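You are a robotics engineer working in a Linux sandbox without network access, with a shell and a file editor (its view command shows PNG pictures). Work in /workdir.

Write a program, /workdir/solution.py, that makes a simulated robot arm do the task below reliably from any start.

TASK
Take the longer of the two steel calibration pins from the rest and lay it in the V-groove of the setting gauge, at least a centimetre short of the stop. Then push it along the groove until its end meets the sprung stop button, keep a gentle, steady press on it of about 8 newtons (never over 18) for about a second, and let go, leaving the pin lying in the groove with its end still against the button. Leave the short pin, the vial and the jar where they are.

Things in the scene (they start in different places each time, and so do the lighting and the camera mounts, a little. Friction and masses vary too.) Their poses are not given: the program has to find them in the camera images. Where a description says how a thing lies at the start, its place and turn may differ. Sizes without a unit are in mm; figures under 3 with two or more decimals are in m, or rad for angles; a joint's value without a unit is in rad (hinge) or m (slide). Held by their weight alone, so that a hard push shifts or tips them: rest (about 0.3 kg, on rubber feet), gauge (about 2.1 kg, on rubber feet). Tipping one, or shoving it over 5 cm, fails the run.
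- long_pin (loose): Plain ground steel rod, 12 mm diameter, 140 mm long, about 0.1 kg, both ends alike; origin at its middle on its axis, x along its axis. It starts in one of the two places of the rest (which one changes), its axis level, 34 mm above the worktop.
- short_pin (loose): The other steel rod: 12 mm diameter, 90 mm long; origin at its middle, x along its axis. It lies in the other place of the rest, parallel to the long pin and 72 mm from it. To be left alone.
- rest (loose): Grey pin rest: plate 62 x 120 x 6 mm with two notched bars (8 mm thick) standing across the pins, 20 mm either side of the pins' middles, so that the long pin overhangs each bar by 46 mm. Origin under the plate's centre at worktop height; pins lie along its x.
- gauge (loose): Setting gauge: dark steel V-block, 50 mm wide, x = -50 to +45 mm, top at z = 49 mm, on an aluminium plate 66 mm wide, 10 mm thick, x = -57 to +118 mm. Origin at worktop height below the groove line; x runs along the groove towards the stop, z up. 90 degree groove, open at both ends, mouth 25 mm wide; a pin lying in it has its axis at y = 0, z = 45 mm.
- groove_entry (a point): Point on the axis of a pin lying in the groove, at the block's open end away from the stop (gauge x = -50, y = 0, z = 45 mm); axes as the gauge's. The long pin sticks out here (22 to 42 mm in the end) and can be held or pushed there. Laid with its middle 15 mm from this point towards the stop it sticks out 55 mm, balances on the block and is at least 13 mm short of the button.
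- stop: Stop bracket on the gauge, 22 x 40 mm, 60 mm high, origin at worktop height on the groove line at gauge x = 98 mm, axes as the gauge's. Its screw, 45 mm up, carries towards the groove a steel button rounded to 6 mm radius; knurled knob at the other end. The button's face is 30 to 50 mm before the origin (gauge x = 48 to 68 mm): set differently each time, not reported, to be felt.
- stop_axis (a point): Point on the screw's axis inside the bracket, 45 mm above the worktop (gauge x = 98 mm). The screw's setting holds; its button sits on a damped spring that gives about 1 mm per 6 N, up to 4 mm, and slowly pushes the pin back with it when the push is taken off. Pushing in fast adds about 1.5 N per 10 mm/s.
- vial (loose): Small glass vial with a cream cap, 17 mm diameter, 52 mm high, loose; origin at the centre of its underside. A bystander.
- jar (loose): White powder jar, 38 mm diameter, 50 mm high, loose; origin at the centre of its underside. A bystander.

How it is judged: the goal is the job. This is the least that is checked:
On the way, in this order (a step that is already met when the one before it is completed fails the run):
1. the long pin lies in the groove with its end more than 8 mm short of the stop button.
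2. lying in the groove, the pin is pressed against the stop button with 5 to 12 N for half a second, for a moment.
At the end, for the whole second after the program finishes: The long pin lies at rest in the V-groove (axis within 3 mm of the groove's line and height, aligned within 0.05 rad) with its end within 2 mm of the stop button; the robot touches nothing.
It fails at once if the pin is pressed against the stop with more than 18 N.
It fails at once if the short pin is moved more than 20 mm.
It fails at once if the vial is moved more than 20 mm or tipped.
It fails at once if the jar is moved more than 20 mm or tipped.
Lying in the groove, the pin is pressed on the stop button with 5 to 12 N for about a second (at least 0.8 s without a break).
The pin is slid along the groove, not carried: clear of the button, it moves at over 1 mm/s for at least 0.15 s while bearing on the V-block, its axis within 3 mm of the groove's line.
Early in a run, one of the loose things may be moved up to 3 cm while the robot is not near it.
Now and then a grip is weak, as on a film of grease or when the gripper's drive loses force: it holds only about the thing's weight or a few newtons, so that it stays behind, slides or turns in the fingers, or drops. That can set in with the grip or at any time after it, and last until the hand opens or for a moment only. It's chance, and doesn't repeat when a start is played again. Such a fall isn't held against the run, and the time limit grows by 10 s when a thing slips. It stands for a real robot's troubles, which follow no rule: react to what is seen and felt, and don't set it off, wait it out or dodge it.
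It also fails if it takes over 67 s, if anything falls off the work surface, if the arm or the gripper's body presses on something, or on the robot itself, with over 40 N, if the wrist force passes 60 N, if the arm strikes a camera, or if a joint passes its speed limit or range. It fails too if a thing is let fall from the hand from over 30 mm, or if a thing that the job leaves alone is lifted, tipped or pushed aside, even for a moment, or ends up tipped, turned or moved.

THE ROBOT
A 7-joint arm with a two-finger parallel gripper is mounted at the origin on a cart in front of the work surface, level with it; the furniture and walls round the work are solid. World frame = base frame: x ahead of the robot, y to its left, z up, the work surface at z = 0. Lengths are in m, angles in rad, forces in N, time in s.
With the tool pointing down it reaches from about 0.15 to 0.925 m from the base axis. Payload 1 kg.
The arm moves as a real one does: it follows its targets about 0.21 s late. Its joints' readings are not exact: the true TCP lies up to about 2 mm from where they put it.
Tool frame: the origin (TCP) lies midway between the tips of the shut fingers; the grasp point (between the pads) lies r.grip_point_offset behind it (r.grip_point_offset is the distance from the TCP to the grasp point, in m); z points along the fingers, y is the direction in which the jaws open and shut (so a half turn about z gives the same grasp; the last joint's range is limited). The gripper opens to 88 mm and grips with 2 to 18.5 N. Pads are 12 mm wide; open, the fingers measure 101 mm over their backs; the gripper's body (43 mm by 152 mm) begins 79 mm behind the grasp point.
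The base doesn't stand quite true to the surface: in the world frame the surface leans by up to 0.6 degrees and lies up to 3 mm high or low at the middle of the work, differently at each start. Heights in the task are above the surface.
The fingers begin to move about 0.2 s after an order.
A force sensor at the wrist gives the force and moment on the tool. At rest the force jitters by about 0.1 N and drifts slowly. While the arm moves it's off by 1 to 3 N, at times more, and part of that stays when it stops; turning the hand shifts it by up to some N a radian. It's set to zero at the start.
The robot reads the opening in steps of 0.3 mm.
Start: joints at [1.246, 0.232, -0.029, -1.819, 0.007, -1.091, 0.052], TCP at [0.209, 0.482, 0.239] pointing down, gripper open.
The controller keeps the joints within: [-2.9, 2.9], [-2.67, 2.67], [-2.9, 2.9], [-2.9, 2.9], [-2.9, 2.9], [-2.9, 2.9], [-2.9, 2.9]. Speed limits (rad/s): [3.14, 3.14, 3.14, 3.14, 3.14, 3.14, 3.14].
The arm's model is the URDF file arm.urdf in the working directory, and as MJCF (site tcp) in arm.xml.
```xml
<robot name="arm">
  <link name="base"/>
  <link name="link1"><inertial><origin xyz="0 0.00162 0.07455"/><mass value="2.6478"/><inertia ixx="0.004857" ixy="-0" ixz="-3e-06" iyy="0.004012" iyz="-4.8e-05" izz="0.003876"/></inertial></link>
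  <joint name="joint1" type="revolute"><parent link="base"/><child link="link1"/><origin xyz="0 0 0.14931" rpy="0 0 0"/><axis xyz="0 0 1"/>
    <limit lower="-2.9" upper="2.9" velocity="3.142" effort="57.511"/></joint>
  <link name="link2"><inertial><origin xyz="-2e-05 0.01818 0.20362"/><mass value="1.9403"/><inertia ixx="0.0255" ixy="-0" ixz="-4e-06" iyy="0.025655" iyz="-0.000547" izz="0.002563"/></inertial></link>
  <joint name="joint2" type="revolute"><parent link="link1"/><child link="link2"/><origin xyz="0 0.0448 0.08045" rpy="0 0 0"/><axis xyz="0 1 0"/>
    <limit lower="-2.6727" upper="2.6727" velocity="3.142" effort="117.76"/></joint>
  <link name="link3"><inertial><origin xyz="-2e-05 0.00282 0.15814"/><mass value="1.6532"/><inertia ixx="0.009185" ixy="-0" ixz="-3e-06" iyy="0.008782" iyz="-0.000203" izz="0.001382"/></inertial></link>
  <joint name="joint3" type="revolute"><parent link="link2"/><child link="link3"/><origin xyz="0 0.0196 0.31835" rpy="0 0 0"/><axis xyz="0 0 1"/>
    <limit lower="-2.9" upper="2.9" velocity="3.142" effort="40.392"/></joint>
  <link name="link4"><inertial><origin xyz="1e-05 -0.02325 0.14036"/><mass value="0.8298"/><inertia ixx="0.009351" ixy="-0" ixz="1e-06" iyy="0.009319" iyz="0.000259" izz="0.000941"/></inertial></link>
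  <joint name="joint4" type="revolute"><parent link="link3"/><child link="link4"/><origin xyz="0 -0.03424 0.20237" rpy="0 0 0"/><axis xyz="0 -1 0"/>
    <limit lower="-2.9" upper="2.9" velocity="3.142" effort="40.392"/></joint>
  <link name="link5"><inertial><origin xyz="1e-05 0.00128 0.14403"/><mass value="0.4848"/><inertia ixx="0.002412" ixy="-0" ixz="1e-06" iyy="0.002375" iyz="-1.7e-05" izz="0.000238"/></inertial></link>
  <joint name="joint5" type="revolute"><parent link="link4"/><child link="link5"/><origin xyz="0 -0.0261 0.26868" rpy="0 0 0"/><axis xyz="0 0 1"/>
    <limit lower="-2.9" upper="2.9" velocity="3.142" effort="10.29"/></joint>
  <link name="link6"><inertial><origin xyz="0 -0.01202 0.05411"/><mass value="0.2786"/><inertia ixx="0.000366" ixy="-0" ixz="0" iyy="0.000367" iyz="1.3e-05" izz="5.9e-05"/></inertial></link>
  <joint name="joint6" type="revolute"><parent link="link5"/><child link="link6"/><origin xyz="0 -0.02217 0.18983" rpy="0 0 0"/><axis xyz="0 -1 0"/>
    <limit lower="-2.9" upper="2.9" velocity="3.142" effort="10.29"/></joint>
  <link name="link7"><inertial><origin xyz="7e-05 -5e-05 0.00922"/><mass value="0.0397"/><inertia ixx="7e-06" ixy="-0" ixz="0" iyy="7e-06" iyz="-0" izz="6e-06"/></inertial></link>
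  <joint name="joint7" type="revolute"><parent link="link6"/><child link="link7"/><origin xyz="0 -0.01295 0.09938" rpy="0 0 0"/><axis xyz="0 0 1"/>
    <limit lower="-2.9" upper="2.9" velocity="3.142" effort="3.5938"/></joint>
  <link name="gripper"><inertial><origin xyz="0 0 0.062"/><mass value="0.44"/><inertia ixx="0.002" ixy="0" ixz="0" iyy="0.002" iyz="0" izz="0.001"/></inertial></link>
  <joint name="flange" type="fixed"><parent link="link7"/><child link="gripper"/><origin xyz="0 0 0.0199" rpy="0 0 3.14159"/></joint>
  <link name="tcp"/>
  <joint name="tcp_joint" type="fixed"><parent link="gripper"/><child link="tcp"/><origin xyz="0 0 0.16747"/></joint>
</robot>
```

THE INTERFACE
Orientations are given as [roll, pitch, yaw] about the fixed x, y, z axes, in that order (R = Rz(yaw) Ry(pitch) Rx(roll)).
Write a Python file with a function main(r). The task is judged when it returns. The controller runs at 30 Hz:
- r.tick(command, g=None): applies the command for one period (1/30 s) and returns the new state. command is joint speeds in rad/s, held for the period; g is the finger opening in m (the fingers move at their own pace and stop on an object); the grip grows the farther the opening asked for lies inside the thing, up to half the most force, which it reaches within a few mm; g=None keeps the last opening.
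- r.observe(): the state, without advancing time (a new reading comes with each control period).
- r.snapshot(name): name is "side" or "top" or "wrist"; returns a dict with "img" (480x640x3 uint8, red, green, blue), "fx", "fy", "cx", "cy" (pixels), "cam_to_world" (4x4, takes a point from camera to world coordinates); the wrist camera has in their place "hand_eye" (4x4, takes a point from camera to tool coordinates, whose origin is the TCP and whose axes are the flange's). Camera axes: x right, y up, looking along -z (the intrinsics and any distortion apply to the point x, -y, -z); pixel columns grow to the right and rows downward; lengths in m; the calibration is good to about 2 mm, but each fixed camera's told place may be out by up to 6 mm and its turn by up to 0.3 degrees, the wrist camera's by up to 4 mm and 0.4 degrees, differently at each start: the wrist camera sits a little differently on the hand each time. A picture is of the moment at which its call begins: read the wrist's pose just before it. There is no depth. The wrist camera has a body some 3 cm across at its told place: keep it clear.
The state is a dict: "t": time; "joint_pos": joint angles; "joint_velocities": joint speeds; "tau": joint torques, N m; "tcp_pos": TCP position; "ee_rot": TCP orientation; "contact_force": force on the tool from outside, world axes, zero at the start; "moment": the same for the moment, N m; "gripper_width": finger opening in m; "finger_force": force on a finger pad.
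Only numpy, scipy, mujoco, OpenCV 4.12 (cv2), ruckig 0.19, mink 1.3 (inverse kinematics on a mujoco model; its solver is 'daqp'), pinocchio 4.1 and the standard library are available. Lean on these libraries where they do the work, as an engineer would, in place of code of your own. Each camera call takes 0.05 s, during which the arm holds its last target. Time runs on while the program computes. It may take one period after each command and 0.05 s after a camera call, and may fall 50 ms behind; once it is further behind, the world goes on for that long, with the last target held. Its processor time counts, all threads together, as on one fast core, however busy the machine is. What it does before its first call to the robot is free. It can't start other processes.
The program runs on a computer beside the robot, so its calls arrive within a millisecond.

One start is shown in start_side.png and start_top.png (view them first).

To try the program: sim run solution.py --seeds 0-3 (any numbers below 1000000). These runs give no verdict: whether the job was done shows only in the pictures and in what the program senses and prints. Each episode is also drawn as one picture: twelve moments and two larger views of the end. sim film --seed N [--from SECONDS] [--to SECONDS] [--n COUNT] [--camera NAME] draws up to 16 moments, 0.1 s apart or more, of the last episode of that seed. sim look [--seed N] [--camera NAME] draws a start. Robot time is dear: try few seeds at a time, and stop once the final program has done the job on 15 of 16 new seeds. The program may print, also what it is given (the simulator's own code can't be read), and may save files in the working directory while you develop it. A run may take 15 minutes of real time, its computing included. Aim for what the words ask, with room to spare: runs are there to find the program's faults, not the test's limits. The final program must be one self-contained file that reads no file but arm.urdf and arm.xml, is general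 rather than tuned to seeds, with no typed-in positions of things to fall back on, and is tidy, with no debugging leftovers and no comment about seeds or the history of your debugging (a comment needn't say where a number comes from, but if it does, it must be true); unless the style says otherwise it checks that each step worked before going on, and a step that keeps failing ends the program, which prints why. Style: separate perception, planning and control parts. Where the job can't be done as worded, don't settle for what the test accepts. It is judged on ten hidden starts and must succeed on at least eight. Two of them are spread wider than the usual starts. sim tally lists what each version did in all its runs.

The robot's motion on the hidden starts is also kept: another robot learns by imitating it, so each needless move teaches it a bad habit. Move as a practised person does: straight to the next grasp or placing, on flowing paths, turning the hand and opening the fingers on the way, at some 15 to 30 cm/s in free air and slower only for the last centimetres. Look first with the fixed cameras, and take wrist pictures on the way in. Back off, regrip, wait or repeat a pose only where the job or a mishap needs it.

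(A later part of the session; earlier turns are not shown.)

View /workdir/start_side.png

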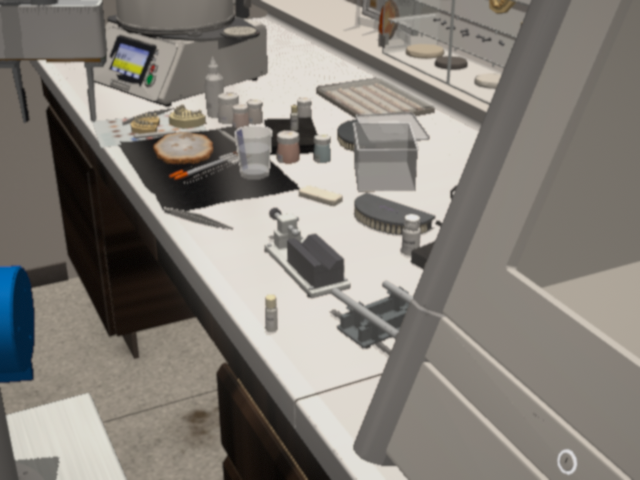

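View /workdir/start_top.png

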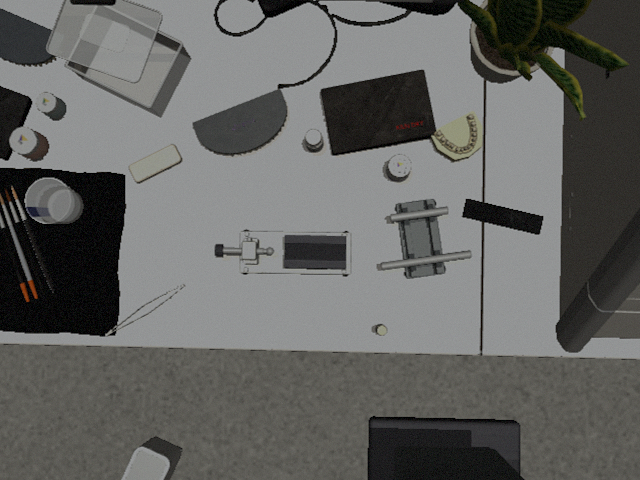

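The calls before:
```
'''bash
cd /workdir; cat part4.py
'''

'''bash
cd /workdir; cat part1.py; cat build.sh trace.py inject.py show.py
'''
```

```text
# ---------------------------------------------------------------------------------------------
# The job
# ---------------------------------------------------------------------------------------------

CARRY_HEIGHT, HOVER_HEIGHT, LOOK_HEIGHT = 71 * MM, 60 * MM, 170 * MM    # of the pin's axis; of the fingertips
PRESS_FORCE, PRESS_TOLERANCE, PRESS_TIME = 8.2, 1.2, 1.0
PRESS_GAIN, RELIEF_GAIN = 1.4 * MM, 0.9 * MM     # hand speed per newton of force error
SEAT_FORCE = 2.3              # the pin's weight passing to the block, and a little more
SEAT_GIVE = 0.8 * MM          # how far the arm's joints have moved on when that force is felt
GOOD_FIT, HELD_PIN_FIT, LOST_PIN_FIT = 0.45, 0.35, 0.55
TURNED_DIP, FIRM_SQUEEZE = 0.11, 6.0
SHIFT_HEIGHT, SHIFT_FORCE = 26 * MM, 30.0
MAX_TRIES = 6


class Job:
    """What is known of the scene, and the steps. Poses are as the arm and its wrist camera find them."""

    def __init__(self, robot):
        self.arm = Arm(robot)
        self.hand_eye = self.first_top = None
        self.top_error, self.top_doubt = np.zeros(3), 14 * MM      # from the top camera's world to the arm's
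        self.gauge = self.rest = self.pin = self.hold = None
        self.gauge_from_top, self.bystanders, self.button_sightings = None, [], []
        self.surface = self.shifted = 0.0
        self.untouched, self.laid = True, False

    def run(self):
        self.survey()
        for _ in range(MAX_TRIES):
            try:
                if self.pin is None:
                    self.find_pin_again()
                if not self.ready_to_push():
                    self.pick()
                    self.carry()
                    self.lay()
                self.push()
                return
            except Mishap as mishap:
                print(f"{self.arm.time:.1f} s: {mishap}")
        raise Failure(f"still not done after {MAX_TRIES} tries")

    # Looking

    def top_view(self):
        shot, _ = self.arm.snapshot("top")
        return View(shot, shot["cam_to_world"])

    def wrist_view(self):
        shot, tool = self.arm.snapshot("wrist")
        return View(shot, tool @ self.hand_eye)

    @property
    def button(self):
        """Gauge x of the button, good to a millimetre or two; the press finds it exactly."""
        return float(np.clip(np.mean(self.button_sightings), BUTTON_NEAREST, BUTTON_FARTHEST))

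    def others(self):
        """The solids besides the gauge and the long pin."""
        return rest_solids(self.rest) + self.standing()

    def standing(self):
        return [replace(solid, pose=solid.pose.moved(self.top_error)) for solid in self.bystanders]

    def survey(self):
        quality, self.hand_eye = calibrate_wrist_camera(self.arm.snapshot("wrist")[0], self.arm.width)
        if quality < GOOD_FIT:
            raise Failure("the wrist camera does not see the fingers")
        self.first_top = view = self.top_view()
        quality, self.gauge_from_top = survey_gauge(view)
        if quality < GOOD_FIT:
            raise Failure("the gauge is not to be seen")
        quality, self.rest = survey_rest(view, self.gauge_from_top)
        if quality < GOOD_FIT:
            raise Failure("the rest with its two pins is not to be seen")
        self.pin = self.rest.shifted(0, REST_PIN_Y, REST_PIN_Z)
        self.read_top_view(view)
        if not self.button_sightings:
            raise Failure("the gauge's stop screw is not to be seen")

    def read_top_view(self, view):
        """Bring the gauge, its button and the bystanders up to date, as far as the hand leaves them in sight."""
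        quality, gauge = find_gauge(view, self.gauge_from_top, 40 * MM, 0.21, 0.0)
        if quality > GOOD_FIT:
            self.gauge_from_top = gauge
            clearness, button = find_knob(view, gauge)
            if clearness > 0.6:
                self.button_sightings.append(button)
        self.gauge = self.gauge_from_top.moved(self.top_error)
        rest, pin = self.rest.moved(-self.top_error), self.pin.moved(-self.top_error)
        known = gauge_solids(self.gauge_from_top) + rest_solids(rest) + [box(pin, (-70, 70), 0, 6, 6)]
        known += [Solid(Pose(view.seen_at_height(point, VIAL_HEIGHT), 0.0), radius=80 * MM) for point in self.arm.skeleton()]
        area = Pose((self.gauge_from_top.point(ENTRY_X) + rest.pos) / 2, 0.0)
        seen = find_bystanders(view, area, (0.17, 0.17), known)
        self.bystanders = seen + [old for old in self.bystanders if not any(
            new.radius == old.radius and level_distance(new.pose.pos, old.pose.pos) < 40 * MM for new in seen)]

    def note_pin(self, pin):
        """Take in a wrist sighting of the pin; as long as it is untouched it also places the rest."""
        if self.untouched:
            way = pin.facing(self.rest.yaw)
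            self.rest = Pose(way.pos, way.yaw).shifted(0, -REST_PIN_Y, -REST_PIN_Z)
            self.surface = self.rest.pos[2]
        self.pin = pin

    def note_gauge(self, view, reach, turn):
        """Look for the gauge in a wrist picture; returns how far it is from where it was thought, or None."""
        quality, gauge = find_gauge(view, self.gauge, reach, turn)
        if quality < GOOD_FIT:
            return None
        change, self.gauge = level_distance(gauge.pos, self.gauge.pos), gauge
        self.note_top_error(gauge.pos - self.gauge_from_top.pos)
        return change

    def note_top_error(self, error):
        """Take in the difference between the two cameras' sightings of a thing, unless it means that it was moved."""
        if level_distance(error, self.top_error) < self.top_doubt:
            self.top_error, self.top_doubt = error, 6 * MM

    def find_pin_again(self):
        """Look down from above the hand, then from higher up over the whole working area."""
        arm = self.arm
        arm.opening = WIDE
        arm.move(arm.command.at_height(max(arm.command.pos[2], self.surface + HOVER_HEIGHT)), NEAR_SPEED, 15 * MM)
        here = Pose(arm.command.pos, arm.command.yaw).shifted(20 * MM)
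        middle = Pose((self.gauge.pos + self.rest.pos) / 2, self.gauge.yaw).shifted(-0.03)
        for place, height, reach in ((here, LOOK_HEIGHT, 0.12), (middle, 1.7 * LOOK_HEIGHT, 0.2)):
            arm.move(place.at_height(self.surface + height), CARRY_SPEED, 4 * MM)
            view = self.wrist_view()
            self.note_gauge(view, 15 * MM, 0.06)
            self.hide_lookalikes(view)
            quality, pin = find_lost_pin(view, place.shifted(0.02).at_height(self.surface).pos, reach)
            if quality > LOST_PIN_FIT:
                self.pin = self.settle(view, pin)
                return
        raise Failure("the long pin is not to be found")

    def hide_lookalikes(self, view):
        """The short pin and the strips of the V-block look much like the long pin."""
        short = self.rest.shifted(0, -REST_PIN_Y, REST_PIN_Z)
        view.hide(pin_outline(view.eye, short.pos, short.axis, SHORT_PIN_LENGTH)[0])
        for y in (-BLOCK_HALF_WIDTH, -GROOVE_HALF_WIDTH, GROOVE_HALF_WIDTH, BLOCK_HALF_WIDTH):
            view.hide(self.gauge.world(grid_points([ENTRY_X, BLOCK_END_X], [y], [BLOCK_TOP])))

    def settle(self, view, pin):
        """One picture says little of a pin's dip: take it from what the pin lies on, or from a second picture."""
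        flat = Pose(view.seen_at_height(pin.pos, self.surface + PIN_RADIUS), pin.yaw)
        if clearance(gauge_solids(self.gauge) + rest_solids(self.rest), flat.world(PIN_UNDERSIDE)) > -3 * MM:
            return fit_pin([view], flat, 2 * MM)[1]
        in_groove = fit_pin([view], Pose(view.seen_at_height(pin.pos, self.gauge.pos[2] + GROOVE_Z), pin.yaw))[1]
        if front_in_groove(self.gauge, in_groove) is not None:
            return in_groove
        over = Pose(pin.pos, pin.yaw).facing(self.arm.hand.yaw).shifted(-SHORTEST_REACH)
        side = -np.sign(over.local(view.eye)[1])
        self.arm.move(over.shifted(y=side * 50 * MM).at_height(self.surface + 0.11), CARRY_SPEED, 5 * MM)
        views = [view, self.wrist_view()]
        guesses = [Pose(view.seen_at_height(pin.pos, pin.pos[2] + rise), pin.yaw, pin.dip + dip)
                   for rise, dip in product((-6 * MM, 0.0, 6 * MM), (-0.2, -0.1, 0.0, 0.1, 0.2))]
        return max((fit_pin(views, guess, 10 * MM, 0.1) for guess in guesses), key=lambda f: f[0])[1]

    def ready_to_push(self):
        front = front_in_groove(self.gauge, self.pin)
        self.laid = front is not None and (self.laid or self.button - front > LEAST_GAP - 1 * MM)
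        return self.laid

    # Moving

    def beside(self, goal):
        """Whether the open fingers can get to a hand pose just by moving along the pin."""
        offset = goal.local(self.arm.hand.pos)
        return abs(offset[1]) < 4 * MM and abs(offset[2]) < 10 * MM and abs(wrap(goal.yaw - self.arm.hand.yaw)) < 0.1

    def swoop(self, goal):
        """Head for a point above a hand pose, to come in from above as the level move ends."""
        arm = self.arm
        hover = goal.at_height(max(goal.pos[2] + 30 * MM, self.surface + HOVER_HEIGHT))
        if arm.command.pos[2] < hover.pos[2] - 5 * MM:
            arm.move(arm.command.at_height(hover.pos[2]), 0.15, 20 * MM)
        duration = level_distance(arm.command.pos, hover.pos) / FREE_SPEED + 0.85
        arm.go(hover, FREE_SPEED, max(abs(arm.command.pos[2] - hover.pos[2]) / duration, 0.06))

    def grip(self):
        arm = self.arm
        arm.run(lambda: arm.width < PIN_RADIUS or (arm.squeeze > FIRM_SQUEEZE and arm.width < 2 * PIN_RADIUS + 1 * MM), 0.9)
        arm.wait(2 * PERIOD)
        if abs(arm.width - 2 * PIN_RADIUS) > 2 * MM:
            self.let_go()
            self.pin = None
            raise Mishap("the fingers did not close on the pin")

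    def holding(self):
        return self.arm.width > PIN_RADIUS and self.arm.squeeze > 0.2

    def let_go(self):
        self.arm.opening = NARROW
        self.arm.wait(FINGER_DELAY)
        self.arm.run(lambda: self.arm.width > 2 * PIN_RADIUS + 4 * MM, 1.0)

    # The steps

    def least_reach(self):
        return max(SHORTEST_REACH, reach_for(plan_lay(self.gauge, self.button, self.others())))

    def plan_pick(self):
        """The hand pose for the grasp."""
        solids = gauge_solids(self.gauge) + self.others()
        self.pin, self.hold, self.arm.opening = plan_grasp(self.pin, self.least_reach(), self.gauge.yaw, self.surface, solids)
        return self.hold.hand(self.pin)

    def pick(self):
        """Grip the pin, after two pictures on the way in have agreed on where it lies."""
        arm = self.arm
        grasp, from_top = self.plan_pick(), self.pin.pos
        if not self.beside(grasp):
            sighting = None
            reach, turn = (40 * MM, 0.2) if self.untouched else (15 * MM, 0.05)
            for within in (45 * MM, 10 * MM, 4 * MM, 3 * MM, 3 * MM):
                self.swoop(grasp)
                arm.run(lambda: arm.left_level() < within and abs(wrap(arm.hand.yaw - grasp.yaw)) < 0.25)
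                quality, pin = find_pin(self.wrist_view(), self.pin, (reach, reach), turn, 4 * MM)
                if quality > GOOD_FIT:
                    agreed = sighting is not None and level_distance(pin.pos, sighting.pos) < 2.5 * MM
                    sighting = pin
                    self.note_pin(pin)
                    grasp = self.plan_pick()
                    if agreed:
                        break
            else:
                self.pin = None
                raise Mishap("the pin is not where it was expected")
        if self.untouched:
            self.note_top_error(self.pin.pos - from_top)
        self.untouched = False
        self.descend(grasp)
        arm.opening = 0.0
        self.read_top_view(self.top_view())
        if plan_shift(self.gauge, self.button, self.others()):
            self.let_go()
            self.make_room()
            raise Mishap("there was no room for the pin behind the groove, so the gauge was slid forward")
        if self.least_reach() > self.hold.reach + 1.5 * MM:
            self.let_go()
            raise Mishap("the room behind the groove now calls for a grip nearer the pin's end")
        self.grip()
        reach, _, depth = arm.hand.local(self.pin.pos)
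        self.hold = Hold(reach, depth)

    def make_room(self):
        """Slide the gauge away from what stands behind it, with shut fingers on the end of its V-block."""
        arm = self.arm

        def contact():
            return self.gauge.shifted(ENTRY_X - PAD_HALF_WIDTH, 0, SHIFT_HEIGHT)

        for within in (14 * MM, 3 * MM):
            self.swoop(contact().shifted(-4 * MM))
            arm.opening = 0.0
            arm.run(lambda: arm.left_level() < within)
            if self.note_gauge(self.wrist_view(), 35 * MM, 0.15) is None and within < 5 * MM:
                raise Failure("the wrist camera does not find the gauge")
        shift, start, unloaded = plan_shift(self.gauge, self.button, self.others()), contact(), arm.force
        if not shift:
            return
        if arm.lower(start.shifted(-4 * MM), NEAR_SPEED, 5.0):
            raise Failure("the fingers do not fit behind the gauge")
        arm.go(start.shifted(shift + 30 * MM), 2 * SLIDE_SPEED)
        arm.run(lambda: start.local(arm.hand.pos)[0] > shift or (unloaded - arm.force) @ start.axis > SHIFT_FORCE, 3.0)
        moved = start.local(arm.hand.pos)[0]
        arm.move(start.shifted(moved - 6 * MM), NEAR_SPEED, 4 * MM)
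        self.gauge, self.gauge_from_top = self.gauge.shifted(moved), self.gauge_from_top.shifted(moved)
        self.shifted += moved
        if moved < shift / 2 or self.shifted > LONGEST_SHIFT:
            raise Failure("the gauge cannot be slid far enough to make room for the pin")

    def descend(self, goal):
        """Bring the open fingers down round the pin."""
        arm = self.arm
        if self.beside(goal):
            arm.move(goal.at_height(max(goal.pos[2], arm.command.pos[2])), NEAR_SPEED, 4 * MM)
        if goal.pos[2] < self.surface + 5 * MM:
            self.touch_down(goal)
        else:
            arm.lower(goal, NEAR_SPEED, 5.0, 5 * MM)
        if arm.hand.pos[2] > goal.pos[2] + 5 * MM:
            self.pin = None
            raise Mishap("the fingers came down on something")

    def touch_down(self, goal):
        """Go down to a pose where the fingers or the pin may meet a surface a little sooner or later."""
        arm = self.arm
        if arm.command.pos[2] > goal.pos[2] + 5 * MM and arm.lower(goal.moved(5 * MM * UP), 0.07, 4.0, 5 * MM, 1.5 * MM):
            return
        arm.lower(goal.moved(-1 * MM * UP), 1.5 * SEAT_SPEED, 2.5, 1.2 * MM, 1.5 * MM)

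    def see_hold(self):
        """A wrist picture, and whether it shows the pin level in the hand or with its tip on the V-block."""
        view = self.wrist_view()
        quality, dip = find_held_pin(view, self.arm.hand, self.hold)
        pin = replace(self.hold, dip=dip).pin(self.arm.hand)
        view.hide(pin_outline(view.eye, pin.pos, pin.axis)[0])
        tip = self.gauge.local(pin.point(PIN_LENGTH / 2))
        on_block = tip[0] > ENTRY_X + 5 * MM and abs(tip[1]) < BLOCK_HALF_WIDTH - 4 * MM and tip[2] > GROOVE_Z - 7 * MM
        return view, self.holding() and quality > HELD_PIN_FIT and (dip < TURNED_DIP or on_block)

    def check_hold(self, start):
        """See that the pin is still held well and return the picture; if not, stop, look again and put it down."""
        arm = self.arm
        goal, speeds = arm.goal, arm.speeds
        view, fine = self.see_hold()
        if not fine:
            arm.halt()
            view, fine = self.see_hold()
            if not fine:
                self.note_gauge(view, 20 * MM, 0.06)
                self.put_down(start)
                raise Mishap("the pin slipped in the fingers")
            arm.go(goal, *speeds)
        return view

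    def put_down(self, start):
        """Put a slipped pin back if the hand is still over its place, else on the nearest free worktop."""
        arm = self.arm
        self.pin = None
        if not self.holding():
            return
        if level_distance(arm.hand.pos, start.pos) < 20 * MM:
            place = start
        else:
            place = plan_landing(arm.hand, self.hold, self.surface, gauge_solids(self.gauge) + rest_solids(self.rest),
                                 self.standing(), lambda points: bare_share(self.first_top, points - self.top_error))
        arm.move(place.at_height(arm.command.pos[2]), NEAR_SPEED, 8 * MM)
        if not self.holding():
            return
        self.touch_down(place)
        self.let_go()
        arm.wait(0.2)
        view = self.wrist_view()
        quality, pin = find_pin(view, self.hold.pin(arm.hand), (25 * MM, 6 * MM), 0.05, 2 * MM)
        if quality > LOST_PIN_FIT and abs(pin.pos[2] - self.hold.pin(place).pos[2]) < 5 * MM:
            self.pin = pin

    def lay_front(self):
        """Where the pin's front end is to lie, as far as the present grip allows."""
        return min(plan_lay(self.gauge, self.button, self.others()), self.hold.reach - reach_for(0.0) + 1.5 * MM)

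    def lay_pose(self, height):
        """The hand pose that has the pin a height above its place in the groove."""
        return self.hold.hand(pin_in_groove(self.gauge, self.lay_front()).moved(height * UP))

    def carry(self):
        """Take the pin to just above the groove, watching it, and find the gauge on the way in."""
        arm = self.arm
        start = arm.goal
        lifted = self.hold.hand(Pose(self.pin.point(-self.hold.reach), self.pin.yaw).shifted(self.hold.reach))
        arm.go(lifted.at_height(max(self.surface + CARRY_HEIGHT - self.hold.depth, start.pos[2] + 25 * MM)), 0.12)
        arm.run(lambda: arm.hand.pos[2] > start.pos[2] + 9 * MM)
        self.check_hold(start)
        arm.run(lambda: arm.command.pos[2] > arm.goal.pos[2] - 10 * MM)
        arm.go(self.lay_pose(CARRY_HEIGHT - GROOVE_Z), CARRY_SPEED, 0.12)
        deadline = arm.time + 8.0
        while not arm.run(lambda: arm.left_level() < 50 * MM and abs(wrap(arm.hand.yaw - arm.goal.yaw)) < 0.25, 0.13):
            self.check_hold(start)
            if arm.time > deadline:
                raise Failure("the arm does not get to the gauge")
        change = self.note_gauge(self.check_hold(start), 35 * MM, 0.15)
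        for within in (14 * MM, 4 * MM, 3 * MM, 3 * MM):
            seen = change is not None
            arm.go(self.lay_pose(20 * MM if seen else CARRY_HEIGHT - GROOVE_Z), 0.15, 0.04)
            arm.run(lambda: arm.left_level() < within, 1.0)
            change = self.note_gauge(self.check_hold(start), 35 * MM, 0.15)
            if seen and change is not None and change < 4 * MM:
                break
        else:
            self.put_down(start)
            raise Failure("the wrist camera does not find the gauge")
        if room_to_lie(self.gauge, self.lay_front(), self.others()) < -1 * MM:
            self.put_down(start)
            raise Mishap("the gauge has been moved, and the pin no longer fits behind it as it is held")

    def lay(self):
        """Lower the pin, with a last look on the way, until the V-block bears it; then let go."""
        arm = self.arm
        arm.go(self.lay_pose(5 * MM), NEAR_SPEED, 0.05)
        arm.run(lambda: arm.command.pos[2] < arm.goal.pos[2] + 4 * MM)
        self.note_gauge(self.see_hold()[0], 6 * MM, 0.03)
        arm.go(self.lay_pose(2.5 * MM), NEAR_SPEED, 0.05)
        arm.run(lambda: arm.command.pos[2] < arm.goal.pos[2] + 1 * MM)
        seated = arm.lower(self.lay_pose(-6 * MM), SEAT_SPEED, SEAT_FORCE, 1 * MM)
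        self.pin = self.hold.pin(arm.hand)
        if seated:
            self.gauge = self.gauge.at_height(self.pin.pos[2] - GROOVE_Z + SEAT_GIVE)
        held = self.holding()
        self.let_go()
        if not held:
            self.pin = None
            raise Mishap("the pin fell from the hand")

    def measure_front(self):
        """Gauge x of the front end of the pin in the groove, with both taken from one wrist picture."""
        view = self.wrist_view()
        block_quality, gauge = find_gauge(view, self.gauge, 6 * MM, 0.03, 2 * MM)
        expected = pin_in_groove(gauge, gauge.local(self.pin.pos)[0] + PIN_LENGTH / 2)
        quality, pin = find_pin(view, expected, (25 * MM, 4 * MM), 0.0, 0.0)
        return front_in_groove(gauge, pin) if min(quality, block_quality) > 0.35 else None

    def push(self):
        """Slide the pin to the button, press, let go, and see that it stayed there."""
        arm = self.arm
        front = self.gauge.local(self.pin.pos)[0] + PIN_LENGTH / 2
        hold, gripped = plan_push(self.gauge, front, self.button, self.others())
        ready = hold.hand(pin_in_groove(self.gauge, front)).shifted(0.0 if gripped else -4 * MM)
        if self.beside(ready):
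            arm.move(ready, 0.15, 14 * MM)
        else:
            arm.opening = NARROW
            self.swoop(ready)
            arm.run(lambda: arm.left_level() < 5 * MM)
            self.descend(ready)
        arm.opening = 0.0
        front = self.measure_front()
        if gripped:
            self.grip()
        else:
            arm.run(lambda: arm.width < PIN_RADIUS, 0.7)
        if front is None or not (self.laid or self.button - front > LEAST_GAP - 2 * MM) or (not gripped and arm.width > PIN_RADIUS):
            self.let_go()
            self.pin = None
            raise Mishap("the pin does not lie in the groove as planned")
        self.laid, self.pin = True, pin_in_groove(self.gauge, front)

        pressed = self.press(hold, gripped)
        if gripped:
            self.let_go()
        if not pressed:
            self.let_go()
            front = self.measure_front()
            self.pin = None if front is None else pin_in_groove(self.gauge, front)
            raise Mishap("the press on the button did not build up or did not last")
        arm.move(arm.command.moved(60 * MM * UP), 0.15, 6 * MM)
        front = self.measure_front()
        if front is None or not -3.5 * MM < front - pressed < 1.5 * MM:
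            self.pin = None if front is None else pin_in_groove(self.gauge, front)
            raise Mishap("the pin did not stay against the button")

    def press(self, hold, gripped):
        """Slide until the button is felt, hold the press and take it off again.

        Returns the gauge x of the pin's front end under the press, or None if there was no proper press.
        The push is read from the wrist's moment, which the arm's motion disturbs far less than its force.
        """
        arm, gauge = self.arm, self.gauge
        side, unloaded, level = gauge.frame[:, 1], arm.moment, arm.force[2]

        def load():
            return (arm.moment - unloaded) @ side / (SENSOR_TO_TCP - hold.depth)

        def front():
            return gauge.local(hold.pin(arm.hand).pos)[0] + PIN_LENGTH / 2

        farthest = self.button + 5 * MM if gripped else BUTTON_FARTHEST + 7 * MM
        target, touched, steady_since, pressed = arm.goal, False, None, None
        highest, deadline = target.pos[2] + 2.5 * MM, arm.time + 9.0
        while front() < farthest and arm.time < deadline and load() < 13.0:
            error = PRESS_FORCE - load()
            touched = touched or load() > 2.0
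            speed = PRESS_GAIN * error * (abs(error) > 0.3) if touched else SLIDE_SPEED
            # The loaded arm sags onto the pin, and the groove's friction would then take part of the press.
            rise = RELIEF_GAIN * max(0.0, arm.force[2] - level - 1.0) * (target.pos[2] < highest)
            target = target.shifted(speed * PERIOD, 0.0, rise * PERIOD)
            arm.go(target, 0.03)
            arm.step()
            if abs(error) > PRESS_TOLERANCE:
                steady_since = None
            elif steady_since is None:
                steady_since = arm.time
            elif arm.time - steady_since > PRESS_TIME:
                self.pin = pin_in_groove(gauge, front())
                pressed = self.measure_front()
                break

        # Gripping fingers stop short of no load, so as not to draw the pin off the button.
        arm.go(arm.command.shifted(-12 * MM), SLIDE_SPEED if gripped else 2 * SLIDE_SPEED)
        arm.run(lambda: load() < (4.0 if gripped else 0.5), 1.5)
        if gripped:
            arm.go(arm.command, SLIDE_SPEED)
        else:
            arm.go(arm.command, NEAR_SPEED)
        return pressed if pressed and pressed > self.button - 5 * MM else None


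def main(r):
    job = Job(r)
    try:
        job.run()
        print(f"{job.arm.time:.1f} s: done, the pin lies in the groove against the button")
    except Failure as failure:
        print(f"{job.arm.time:.1f} s: stopped, because {failure}")
```

```text
# ---------------------------------------------------------------------------------------------
# Perception
# ---------------------------------------------------------------------------------------------

WORK_AREA = Pose(np.array([0.55, 0.25, 0.0]), 0.0), (0.27, 0.38)   # centre and half sizes searched
EDGE_FLOOR = 0.015       # relative brightness change per pixel below which an edge counts little


def gradients(gray, blur):
    """Brightness gradient per pixel, relative to the brightness of the neighbourhood."""
    smooth = cv2.GaussianBlur(gray, (0, 0), blur)
    level = 8 * (cv2.blur(gray, (15, 15)) + 10)
    return [cv2.Sobel(smooth, cv2.CV_32F, dx, 1 - dx) / level for dx in (1, 0)]


def edge_match(across, along):
    """Near 1 on a clear edge that runs the expected way, near 0 elsewhere."""
    return across ** 2 / (across ** 2 + 6 * along ** 2 + EDGE_FLOOR ** 2)


class View:
    """One picture with its pinhole model."""

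    def __init__(self, shot, cam_to_world):
        self.rgb = shot["img"]
        self.gray = cv2.cvtColor(self.rgb, cv2.COLOR_RGB2GRAY).astype(np.float32)
        self.gradient = cv2.merge(gradients(self.gray, 0.8))
        self.hidden = np.zeros(self.gray.shape, np.uint8)
        self.eye = cam_to_world[:3, 3]
        intrinsics = np.array([[shot["fx"], 0, shot["cx"]], [0, shot["fy"], shot["cy"]], [0, 0, 1]])
        self.rays = intrinsics @ (cam_to_world[:3, :3] * [1, -1, -1]).T

    def project(self, points):
        h = (points - self.eye) @ self.rays.T
        return h[..., :2] / h[..., 2:]

    def project_edges(self, points, tangents):
        """Pixels of edge points and the edges' unit normals in the picture."""
        pixels = self.project(points)
        d = self.project(points + MM * tangents) - pixels
        return pixels, d[..., ::-1] * [-1, 1] / (np.linalg.norm(d, axis=-1, keepdims=True) + 1e-9)

    def gradient_at(self, pixels, normals):
        """Gradient across and along edges, for a 2-D array of pixels."""
        g = cv2.remap(self.gradient, pixels.astype(np.float32), None, cv2.INTER_LINEAR)
        return (g[..., 0] * normals[..., 0] + g[..., 1] * normals[..., 1],
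                g[..., 0] * normals[..., 1] - g[..., 1] * normals[..., 0])

    def seen_at_height(self, point, z):
        """Where the line of sight through a point meets a height."""
        return self.eye + (point - self.eye) * (z - self.eye[2]) / (point[2] - self.eye[2])

    def contains(self, pixels):
        """Whether each pixel is inside the picture and not hidden."""
        inside = np.clip(pixels, 3, np.array(self.gray.shape[::-1]) - 4)
        columns, rows = np.moveaxis(np.rint(inside).astype(int), -1, 0)
        return np.all(inside == pixels, axis=-1) & (self.hidden[rows, columns] == 0)

    def hide(self, points):
        """Leave out of later fits the convex patch of the picture round these points."""
        hull = cv2.convexHull(np.rint(self.project(points)).astype(np.int32))
        cv2.fillConvexPoly(self.hidden, hull, 1)
        cv2.polylines(self.hidden, [hull], True, 1, 7)

    def plan(self, centre, half_sizes, step, image=None):
        """The picture resampled on the x-y plane of a pose: x along columns, y along rows."""
        half = np.round(np.array(half_sizes) / step).astype(int)
        axes = centre.frame[:, :2] * step
        homography = self.rays @ np.column_stack([axes, centre.pos - axes @ half - self.eye])
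        return cv2.warpPerspective(self.gray if image is None else image, homography, tuple(2 * half + 1),
                                   flags=cv2.INTER_LINEAR | cv2.WARP_INVERSE_MAP,
                                   borderMode=cv2.BORDER_REPLICATE)


def best_cell(scores, centre, step):
    """Highest score of a map whose middle lies at centre, and the pose it belongs to."""
    _, score, _, cell = cv2.minMaxLoc(scores)
    return score, centre.shifted(*(np.array(cell) - np.array(scores.shape[::-1]) // 2) * step)


def sample_segments(segments, spacing):
    """Points and tangents along straight edges given by their ends."""
    points, tangents = [], []
    for a, b in np.asarray(segments, float):
        length = np.linalg.norm(b - a)
        n = max(2, round(length / spacing))
        points.append(a + np.outer((np.arange(n) + 0.5) / n, b - a))
        tangents.append(np.tile((b - a) / length, (n, 1)))
    return np.vstack(points), np.vstack(tangents)


def nearest_edges(view, pixels, normals, reach):
    """For each pixel, the distance along its normal to the likeliest edge, and the trust in that edge."""
    offsets = np.arange(-reach - 0.5, reach + 0.6, 0.5)
    across, along = view.gradient_at(pixels[:, None] + offsets[:, None] * normals[:, None], normals[:, None])
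    size = np.abs(across)
    peaks = edge_match(across, along)[:, 1:-1] * (size[:, 1:-1] >= size[:, :-2]) * (size[:, 1:-1] > size[:, 2:])
    rows, k = np.arange(len(pixels)), (peaks * np.exp(-0.5 * (offsets[1:-1] / reach) ** 2)).argmax(axis=1)
    before, peak, after = size[rows, k], size[rows, k + 1], size[rows, k + 2]
    fraction = np.clip(0.25 * (after - before) / (np.abs(2 * peak - before - after) + 1e-9), -0.5, 0.5)
    return offsets[k + 1] + fraction, np.where(view.contains(pixels), peaks[rows, k], np.nan)


def fit_outline(views, outline, start, spread, reaches=(4, 3, 2, 1.5, 1.5)):
    """Fit the parameters p of outline(eye, p) -> (points, tangents) to the edges in some pictures.

    spread is how far each parameter may lie from start; zero fixes it. Returns the parameters and,
    for each picture, how well each point lies on an edge, from 0 to 1 (NaN outside the picture).
    """
    steps = np.diag(np.asarray(spread, float))[np.nonzero(spread)]
    amounts = np.zeros(len(steps))
    for reach in reaches:
        p, rows = start + amounts @ steps, []
        for view in views:
            pixels, normals = view.project_edges(*outline(view.eye, p))
            moves = [view.project(outline(view.eye, p + 0.01 * step)[0]) - pixels for step in steps]
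            rows.append((*nearest_edges(view, pixels, normals, reach), (np.array(moves) * normals).sum(axis=2).T / 0.01))
        miss, trust, slopes = (np.concatenate(part) for part in zip(*rows))
        change = np.zeros(len(steps))
        for _ in range(3):
            weighted = slopes.T * np.nan_to_num(trust) / (1 + ((miss - slopes @ change) / (reach / 3)) ** 2)
            change = np.linalg.solve(weighted @ slopes + np.eye(len(steps)), weighted @ miss - amounts)
        amounts = amounts + change
    support = trust * np.exp(-0.5 * (miss - slopes @ change) ** 2)
    return start + amounts @ steps, support.reshape(len(views), -1)


def mean_support(support):
    """Mean over the points in the picture; zero when most of them lie outside it."""
    seen = ~np.isnan(support)
    return float(support[seen].mean()) if seen.mean() > 0.3 else 0.0


def search_bars(view, centre, yaws, reach, length, half_widths, step):
    """Best match, for each heading, of an outline of parallel edges and two ends; best first."""
    half_length = round(length / 2 / step)
    rows = [round(w / step) for w in half_widths]
    margin = np.array([half_length, max(rows)]) + 3
    span = np.round(np.array(reach) / step).astype(int)
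    found = []
    for yaw in yaws:
        frame = replace(centre, yaw=yaw)
        gx, gy = gradients(view.plan(frame, (span + margin) * step, step), 0.8)
        shown = 1 - view.plan(frame, (span + margin) * step, step, view.hidden)
        sides = cv2.blur(shown * edge_match(gy, gx), (2 * half_length + 1, 1))
        ends = cv2.blur(edge_match(gx, gy), (1, 2 * max(rows) - 1))

        def window(image, dx, dy):
            x, y = margin + [dx, dy]
            return image[y:y + 2 * span[1] + 1, x:x + 2 * span[0] + 1]

        scores = 0.75 * np.mean([window(sides, 0, s * row) for row in rows for s in (-1, 1)], axis=0)
        scores += 0.25 * np.mean([window(ends, s * half_length, 0) for s in (-1, 1)], axis=0)
        found.append(best_cell(scores.astype(np.float32), frame, step))
    return sorted(found, key=lambda f: -f[0])


# The pins

PIN_SIDE_SAMPLES = np.linspace(-0.47, 0.47, 36)
PIN_RIM_SAMPLES = np.linspace(-0.9, 0.9, 7)


def pin_outline(eye, centre, axis, length=PIN_LENGTH):
    """Silhouette of a pin: its two sides, then the rims of its rear and front ends."""
    toward = eye - centre
    along = toward @ axis
    distance = np.linalg.norm(toward - along * axis)
    toward = (toward - along * axis) / distance
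    side = np.cross(axis, toward)
    line = centre + np.outer(PIN_SIDE_SAMPLES * length, axis) + toward * PIN_RADIUS ** 2 / distance
    points = [line + PIN_RADIUS * side, line - PIN_RADIUS * side]
    tangents = [np.tile(axis, (2 * len(line), 1))]
    cos, sin = np.cos(PIN_RIM_SAMPLES)[:, None], np.sin(PIN_RIM_SAMPLES)[:, None]
    for end in (-1, 1):
        rim = toward if end * along < length / 2 else -toward
        points.append(centre + end * (length / 2 - 0.2 * MM) * axis + (PIN_RADIUS - 0.5 * MM) * (cos * rim + sin * side))
        tangents.append(cos * side - sin * rim)
    return np.vstack(points), np.vstack(tangents)


def pin_quality(support):
    """The sides count most, then the two ends, or the one end that is in the picture."""
    sides, *ends = np.split(support, [2 * len(PIN_SIDE_SAMPLES), -len(PIN_RIM_SAMPLES)])
    ends = [mean_support(end) for end in ends if not np.isnan(end).any()] or [0.0]
    return 0.7 * mean_support(sides) + 0.3 * float(np.mean(ends))


def overrun(view, pin, length):
    """How clearly the sides go on past an end, which shows that it is no true end."""
    shares = [0.0]
    for end in (-1, 1):
        points, tangents = pin_outline(view.eye, pin.point(end * (length / 2 + 6 * MM)), pin.axis, 8 * MM)
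        sides = slice(0, 2 * len(PIN_SIDE_SAMPLES))
        trust = nearest_edges(view, *view.project_edges(points[sides], tangents[sides]), 1.5)[1]
        shares.append(np.nan_to_num(trust).reshape(2, -1).mean(axis=1).min())
    return max(shares)


def best_slide(view, pin, limit):
    """How far along its axis a pin has to slide for its ends to meet edges in the picture."""
    points, tangents = pin_outline(view.eye, pin.pos, pin.axis)
    slides = np.arange(-limit, limit, 0.4 * MM)
    pixels, normals = view.project_edges(points + slides[:, None, None] * pin.axis, tangents)
    support = np.where(view.contains(pixels), edge_match(*view.gradient_at(pixels, normals)), 0.3)
    n = 2 * len(PIN_SIDE_SAMPLES)
    return slides[(support[:, :n].mean(axis=1) + support[:, n:].mean(axis=1) - 2 * np.abs(slides)).argmax()]


def fit_pin(views, guess, height_spread=0.0, dip_spread=0.0, length=PIN_LENGTH):
    """Refine a pin's pose; returns the quality of the fit and the pose."""
    ray = (guess.pos - views[0].eye) / (guess.pos - views[0].eye)[2]

    def pose(p):
        return Pose(guess.point(p[0], p[1]) + p[2] * ray, guess.yaw + p[3], guess.dip + p[4])

    def outline(eye, p):
        pin = pose(p)
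        return pin_outline(eye, pin.pos, pin.axis, length)

    p, supports = fit_outline(views, outline, np.zeros(5), [5 * MM, 5 * MM, height_spread, 0.05, dip_spread])
    qualities = [pin_quality(support) - 0.25 * overrun(view, pose(p), length) for view, support in zip(views, supports)]
    return float(np.mean(qualities)), pose(p)


def find_pin(view, guess, reach, turn, height_spread):
    """The long pin near a guess, and with the guess's dip, in a wrist picture: quality and pose."""
    yaws = guess.yaw + np.arange(-turn, turn + 1e-6, 0.025)
    bars = search_bars(view, guess, yaws, reach, PIN_LENGTH, [PIN_RADIUS], 1 * MM)
    fits = [fit_pin([view], bar, height_spread) for _, bar in bars[:2]]
    pin = max(fits, key=lambda f: f[0])[1]
    for start in (pin.shifted(best_slide(view, pin, 15 * MM)), guess.shifted(best_slide(view, guess, 4 * MM))):
        fits.append(fit_pin([view], start, height_spread))
    return max(fits, key=lambda f: f[0])


def find_lost_pin(view, centre, reach):
    """The long pin, lying or leaning anywhere round a point of the worktop: quality and pose."""
    fits = [(0.0, None)]
    for height, dips in ((PIN_RADIUS, [0.0]), (22 * MM, [0.0, -0.25, 0.25]), (42 * MM, [0.0, -0.4, 0.4])):
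        bars = search_bars(view, Pose(centre + height * UP, 0.0), np.arange(0, np.pi, 0.04), (reach, reach),
                           PIN_LENGTH, [PIN_RADIUS], 1.5 * MM)
        for (_, bar), dip in product(bars[:4], dips):
            pin = fit_pin([view], replace(bar, dip=dip), 10 * MM, 0.1)[1]
            quality, pin = fit_pin([view], pin.shifted(best_slide(view, pin, 30 * MM)), 10 * MM, 0.1)
            low, high = sorted(pin.point(end * PIN_LENGTH / 2)[2] - centre[2] for end in (-1, 1))
            if -12 * MM < low and high < 95 * MM:
                shown = view.contains(view.project(pin_outline(view.eye, pin.pos, pin.axis)[0])).mean()
                fits.append((quality * np.sqrt(shown), pin))
    return max(fits, key=lambda f: f[0])


def find_held_pin(view, hand, hold):
    """How far the pin has turned down between the pads: quality and dip."""
    def outline(eye, p):
        pin = replace(hold, dip=p[0]).pin(replace(hand.shifted(y=p[1]), yaw=hand.yaw + p[2]))
        return pin_outline(eye, pin.pos, pin.axis)

    fits = []
    for dip in (0.0, 0.07, 0.14, 0.22, 0.32, 0.45, 0.6):
        p, supports = fit_outline([view], outline, [dip, 0, 0], [0.05, 0.5 * MM, 0.02], (4, 2.5, 1.5))
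        fits.append((pin_quality(supports[0]) - 0.1 * abs(p[0]), p[0]))
    return max(fits)


# The gauge

def block_edges():
    """The V-block's upper edges in the gauge's frame."""
    profile = [(-BLOCK_HALF_WIDTH, BLOCK_TOP), (-GROOVE_HALF_WIDTH, BLOCK_TOP), (0, BLOCK_TOP - GROOVE_HALF_WIDTH),
               (GROOVE_HALF_WIDTH, BLOCK_TOP), (BLOCK_HALF_WIDTH, BLOCK_TOP)]
    segments = [((ENTRY_X, y, z), (BLOCK_END_X, y, z)) for y, z in profile if y]
    segments += [((x, *a), (x, *b)) for x in (ENTRY_X, BLOCK_END_X) for a, b in zip(profile, profile[1:])]
    return sample_segments(segments, 3 * MM)


BLOCK_EDGES = block_edges()
BLOCK_MIDDLE = (ENTRY_X + BLOCK_END_X) / 2


def fit_gauge(view, guess, height_spread):
    """Refine the gauge's pose on its V-block; returns the quality of the fit and the pose."""
    def outline(_, p):
        turn = rot_z(p[3]).T
        return p[:3] + BLOCK_EDGES[0] @ turn, BLOCK_EDGES[1] @ turn

    p, supports = fit_outline([view], outline, [*guess.pos, guess.yaw], [5 * MM, 5 * MM, height_spread, 0.05])
    return mean_support(supports[0]), Pose(p[:3], p[3])


def find_gauge(view, guess, reach, turn, height_spread=4 * MM):
    """The gauge near a guess: quality and pose."""
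    yaws = guess.yaw + np.arange(-turn, turn + 1e-6, 0.03)
    tops = search_bars(view, guess.shifted(BLOCK_MIDDLE, 0, BLOCK_TOP), yaws, (reach, reach), BLOCK_END_X - ENTRY_X,
                       [GROOVE_HALF_WIDTH, BLOCK_HALF_WIDTH], 1.25 * MM)
    return max((fit_gauge(view, top.shifted(-BLOCK_MIDDLE, 0, -BLOCK_TOP), height_spread) for _, top in tops[:2]),
               key=lambda f: f[0])


# The whole scene from above

SURVEY_STEP = 2.5 * MM
BLOCK_PATCHES = [(0, 0, 47.5, 25, 0.3)]          # x, y, half length, half width (mm) and shade
REST_PATCHES = [(0, 0, 31, 60, 0.5), (0, 36, 70, 6, 0.8), (0, -36, 45, 6, 0.8)]
KNOB_TO_BUTTON = 85 * MM
VIAL_CAP_RADIUS, JAR_LID_RADIUS = 8 * MM, 18.5 * MM


def shade_template(patches, yaw, half_size):
    """Grey patches on a white ground, as the survey's plan shows them."""
    cells = round(half_size / SURVEY_STEP)
    grid = np.arange(-cells, cells + 1) * SURVEY_STEP / MM
    x, y, _ = np.moveaxis(np.dstack([*np.meshgrid(grid, grid), np.zeros((len(grid),) * 2)]) @ rot_z(yaw), -1, 0)
    template = np.ones(x.shape, np.float32)
    for px, py, half_x, half_y, shade in patches:
        template[(abs(x - px) < half_x) & (abs(y - py) < half_y)] = shade
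    return cv2.GaussianBlur(template, (0, 0), 0.7)


BLOCK_TEMPLATES = [(a, shade_template(BLOCK_PATCHES, a, 60 * MM)) for a in np.radians(np.arange(0, 180, 10))]
REST_TEMPLATES = [(a, shade_template(REST_PATCHES, a, 80 * MM)) for a in np.radians(np.arange(0, 360, 8))]


def match_templates(view, templates, height, count, taken=()):
    """The best few separate places in the work area where one of the templates fits."""
    area = WORK_AREA[0].shifted(z=height)
    plan = view.plan(area, WORK_AREA[1], SURVEY_STEP)
    scores = np.array([cv2.matchTemplate(plan, template, cv2.TM_CCOEFF_NORMED) for _, template in templates])
    best, found = scores.max(axis=0), []
    for point in taken:
        cell = np.round(area.local(point)[:2] / SURVEY_STEP).astype(int) + np.array(best.shape[::-1]) // 2
        cv2.circle(best, tuple(cell.tolist()), round(75 * MM / SURVEY_STEP), -1, -1)
    for _ in range(count):
        score, pose = best_cell(best, area, SURVEY_STEP)
        cell = cv2.minMaxLoc(best)[3]
        found.append((score, replace(pose, yaw=templates[scores[:, cell[1], cell[0]].argmax()][0])))
        cv2.circle(best, cell, round(60 * MM / SURVEY_STEP), -1, -1)
    return found


def find_knob(view, gauge):
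    """How clearly the screw's dark knob shows on the gauge's axis, and the button's x that follows."""
    middle = (BUTTON_NEAREST + BUTTON_FARTHEST) / 2 + KNOB_TO_BUTTON
    step, template = 0.5 * MM, np.ones((57, 41), np.float32)
    template[10:47, 9:32] = 0
    plan = view.plan(gauge.shifted(middle, 0, GROOVE_Z), (26 * MM, 15 * MM), step)
    scores = cv2.matchTemplate(plan, cv2.GaussianBlur(template, (0, 0), 2), cv2.TM_CCOEFF_NORMED)
    score, knob = best_cell(scores, gauge.shifted(middle), step)
    return score, gauge.local(knob.pos)[0] - KNOB_TO_BUTTON


def survey_gauge(view):
    """The gauge anywhere in the work area: quality and pose."""
    found = []
    for _, top in match_templates(view, BLOCK_TEMPLATES, BLOCK_TOP, 4):
        quality, gauge = find_gauge(view, top.shifted(-BLOCK_MIDDLE, 0, -BLOCK_TOP), 8 * MM, 0.12, 0.0)
        for way in (gauge, gauge.shifted(2 * BLOCK_MIDDLE).reversed()):
            found.append((quality + find_knob(view, way)[0], way))
    quality, gauge = max(found, key=lambda f: f[0])
    return quality / 2, gauge


def survey_rest(view, gauge):
    """The rest anywhere in the work area, its y axis towards the long pin: quality and pose."""
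    found = []
    for score, guess in match_templates(view, REST_TEMPLATES, 0.02, 4, [gauge.pos]):
        middle = view.seen_at_height(guess.pos, REST_PIN_Z)
        for way in (Pose(middle, guess.yaw), Pose(middle, guess.yaw).reversed()):
            yaws = way.yaw + np.arange(-0.16, 0.17, 0.04)
            bar = search_bars(view, way.shifted(y=REST_PIN_Y), yaws, (0.02, 0.02), PIN_LENGTH, [PIN_RADIUS], 1.5 * MM)[0][1]
            quality, pin = fit_pin([view], bar)
            other, _ = fit_pin([view], pin.shifted(y=-2 * REST_PIN_Y), length=SHORT_PIN_LENGTH)
            found.append(((score + quality + other) / 3, pin.shifted(0, -REST_PIN_Y, -REST_PIN_Z)))
    return max(found, key=lambda f: f[0])


def ring_scores(gray, radius):
    """How well a circular edge of this radius, in cells, surrounds each cell."""
    gx, gy = gradients(gray, 0.8)
    norm = gx ** 2 + gy ** 2 + 2 * EDGE_FLOOR ** 2
    x, y = np.meshgrid(*[np.arange(-int(radius) - 3, int(radius) + 4)] * 2)
    ring = np.exp(-0.5 * (np.hypot(x, y) - radius) ** 2)
    turn = 2 * np.arctan2(y, x)
    return (cv2.filter2D((gx ** 2 - gy ** 2) / norm, -1, ring * np.cos(turn))
            + cv2.filter2D(2 * gx * gy / norm, -1, ring * np.sin(turn))) / float(ring.sum())


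def find_bystanders(view, area, half_sizes, known):
    """Solids for round, light tops of the vial's or the jar's size that are no part of known solids."""
    step = 1.25 * MM
    area = area.at_height(VIAL_HEIGHT)
    colour = view.plan(area, half_sizes, step, view.rgb).astype(np.float32)
    colour /= np.median(colour[::8, ::8], axis=(0, 1)).astype(np.float32)
    gray = cv2.cvtColor(colour, cv2.COLOR_RGB2GRAY)
    cream = cv2.blur(colour[..., 0] - colour[..., 2], (7, 7))
    cream = np.clip(4 * cv2.morphologyEx(cream, cv2.MORPH_TOPHAT, np.ones((15, 15), np.uint8)), 0, 0.4)
    found = []
    for radius, rim, bonus, least in ((JAR_RADIUS, JAR_LID_RADIUS, 0.0, 0.46), (VIAL_RADIUS, VIAL_CAP_RADIUS, cream, 0.5)):
        cells = round(radius / step)
        inside = cv2.blur(gray, (cells + 1, cells + 1))
        shade = inside / cv2.dilate(inside, np.ones((2 * cells, 2 * cells), np.uint8))
        scores = ring_scores(150 * gray, rim / step) + bonus - np.clip(0.85 - shade, 0, 1)
        while (best := best_cell(scores, area, step))[0] > least:
            free = all(solid.distance(best[1].pos) > radius / 2 for solid in known + found)
            if free:
                found.append(Solid(best[1], radius=radius))
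            cv2.circle(scores, cv2.minMaxLoc(scores)[3], round(60 * MM / step) if free else 3, -1, -1)
    return found


def bare_share(view, points):
    """For each row of points on the worktop, the share that looks like its bare, light surface."""
    level = np.median(view.plan(*WORK_AREA, 10 * MM))
    return (cv2.remap(view.gray, view.project(points).astype(np.float32), None, cv2.INTER_LINEAR) > 0.72 * level).mean(axis=1)


# The hand

FINGER_EDGES = np.array([      # fitted to wrist pictures; tool frame, y outwards from the pad's face
    [(5.2, 6.6, -4.4), (5.3, 8.5, -44.8)],        # back of the finger
    [(6.7, 5.5, -2.0), (6.6, 3.2, -2.0)],         # tip of the finger
    [(6.6, 2.3, -4.2), (6.6, 0.0, -4.4)],         # tip of the pad
    [(4.7, 2.9, -9.3), (4.8, 2.8, -50.5)],        # seam between pad and finger
    [(-4.2, -0.4, -3.6), (-3.9, -0.5, -50.3)],    # far edge of the pad
    [(-6.0, 2.1, -49.6), (-5.9, -0.5, -49.4)],    # heel of the pad
]) * MM


def calibrate_wrist_camera(shot, opening):
    """The wrist camera's true place on the hand, from the open fingers: quality and hand-eye matrix."""
    view = View(shot, shot["hand_eye"])
    short = np.linalg.norm(FINGER_EDGES[:, 1] - FINGER_EDGES[:, 0], axis=1) < 5 * MM
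    parts = [sample_segments((FINGER_EDGES[group] + [0, opening / 2, 0]) * [1, side, 1], spacing)
             for side in (-1, 1) for group, spacing in ((short, 0.4 * MM), (~short, 3 * MM))]
    points, tangents = (np.vstack(part) for part in zip(*parts))

    def outline(_, p):
        turn = Rotation.from_rotvec(p[3:]).as_matrix()
        return view.eye + (points - view.eye - p[:3]) @ turn, tangents @ turn

    across = np.arange(-6, 6.1, 0.75) * MM
    grid = np.stack(np.meshgrid(across, across, np.arange(-4, 5, 2) * MM), axis=-1).reshape(-1, 1, 3)
    normals = view.project_edges(points, tangents)[1]
    start = grid[edge_match(*view.gradient_at(view.project(points - grid), normals)).mean(axis=1).argmax(), 0]
    p, supports = fit_outline([view], outline, [*start, 0, 0, 0], [3 * MM] * 3 + [0.004] * 3, (3, 2, 1.5, 1.5, 1.5))
    hand_eye = np.array(shot["hand_eye"], float)
    hand_eye[:3, 3] += p[:3]
    hand_eye[:3, :3] = Rotation.from_rotvec(p[3:]).as_matrix() @ hand_eye[:3, :3]
    return mean_support(supports[0]), hand_eye


cat part0.py part1.py part2.py part3.py part4.py > solution.py; cat solution.py trace.py $1 log.py > try.py
python3 lint.py
import time as _t
np.set_printoptions(precision=1,suppress=True)
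def _fmt(x):
    if isinstance(x,Pose): return 'P(%s %.3f %.2f)'%(x.pos*1e3,x.yaw,x.dip)
    if isinstance(x,Hold): return 'H(%.1f %.1f %.3f)'%(x.reach*1e3,x.depth*1e3,x.dip)
    if isinstance(x,Solid): return 'S(%s %.0f)'%(x.pose.pos[:2]*1e3,x.radius*1e3)
    if isinstance(x,(tuple,list)): return ' '.join(map(_fmt,x))
    if isinstance(x,float): return '%.4f'%x
    if isinstance(x,np.ndarray): return ''
    return str(x)
_depth=[0]
def _wrap(n,f):
    def g(*a,**k):
        t=_t.process_time();_depth[0]+=n[0]!='.'
        try: o=f(*a,**k)
        finally: _depth[0]-=n[0]!='.'
        if not _depth[0]: print('  %.2f %s %s [%dms]'%(_A[0].time,n,_fmt(o),(_t.process_time()-t)*1e3))
        return o
    return g
for _n in 'calibrate_wrist_camera find_pin find_gauge find_held_pin find_lost_pin find_bystanders plan_push plan_landing plan_shift survey_rest'.split(): globals()[_n]=_wrap(_n,globals()[_n])
for _n in 'measure_front settle'.split(): setattr(Job,_n,_wrap('.'+_n,getattr(Job,_n)))
_s=Job.survey
def _sv(self): _s(self); print('  button %.1f'%(self.button*1e3))
Job.survey=_sv
_sg=survey_gauge
survey_gauge=_wrap('survey_gauge',survey_gauge)
_I={'t0':None,'done':False}
_carry=Job.carry
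def _c(self):
    if _I['t0'] is None:
        _I['t0']=self.arm.time; rng=np.random.default_rng(int(self.gauge.pos[0]*1e3)+SALT); _I['delay']=rng.uniform(*DELAY); _I['mode']=rng.choice(MODES); print('INJECT',_I)
    _carry(self)
Job.carry=_c
_step=Arm.step
def _st(self,periods=1):
    o=self.opening
    if _I['t0'] is not None and not _I['done']:
        dt=self.time-_I['t0']-_I['delay']
        if o>0.005: _I['done']=True
        elif dt>0:
            if _I['mode']=='weak': self.opening=WEAK
            elif _I['mode']=='blip' and dt<.25: self.opening=WEAK
            elif _I['mode']=='drop' and dt<.2: self.opening=.016
    _step(self,periods); self.opening=o
Arm.step=_st
import sys,pickle,cv2,numpy as np,glob
f=glob.glob('runs/%s*'%sys.argv[1])[0];S,L=pickle.load(open(f,'rb'))
np.set_printoptions(precision=2,suppress=True,linewidth=220,floatmode='fixed')
if len(sys.argv)>2:
  t0,t1,k=map(float,sys.argv[2:5])
  for l in [l for l in L if t0<=l['t']<=t1][::int(k)]:
    y=l['ee_rot'][2];R=np.array([[np.cos(y),np.sin(y),0],[-np.sin(y),np.cos(y),0],[0,0,1]])
    print('%.2f'%l['t'],l['tcp_pos']*1e3,'lag',R@(l['cmd'][:3]-l['tcp_pos'])*1e3,'F',R@l['contact_force'],'M',R@l['moment']*100,'w%.1f f%.1f'%(l['gripper_width']*1e3,l['finger_force']))
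I=[cv2.putText(s['img'][...,::-1].copy(),'%d %.2f'%(i,s['st']['t']),(5,30),0,1,(0,0,255),2) for i,s in enumerate(S)][2:]
while len(I)%4: I.append(I[0]*0)
M=np.vstack([np.hstack(I[i:i+4]) for i in range(0,len(I),4)]);cv2.imwrite('m.png',cv2.resize(M,None,fx=.7,fy=.7,interpolation=cv2.INTER_AREA))
```

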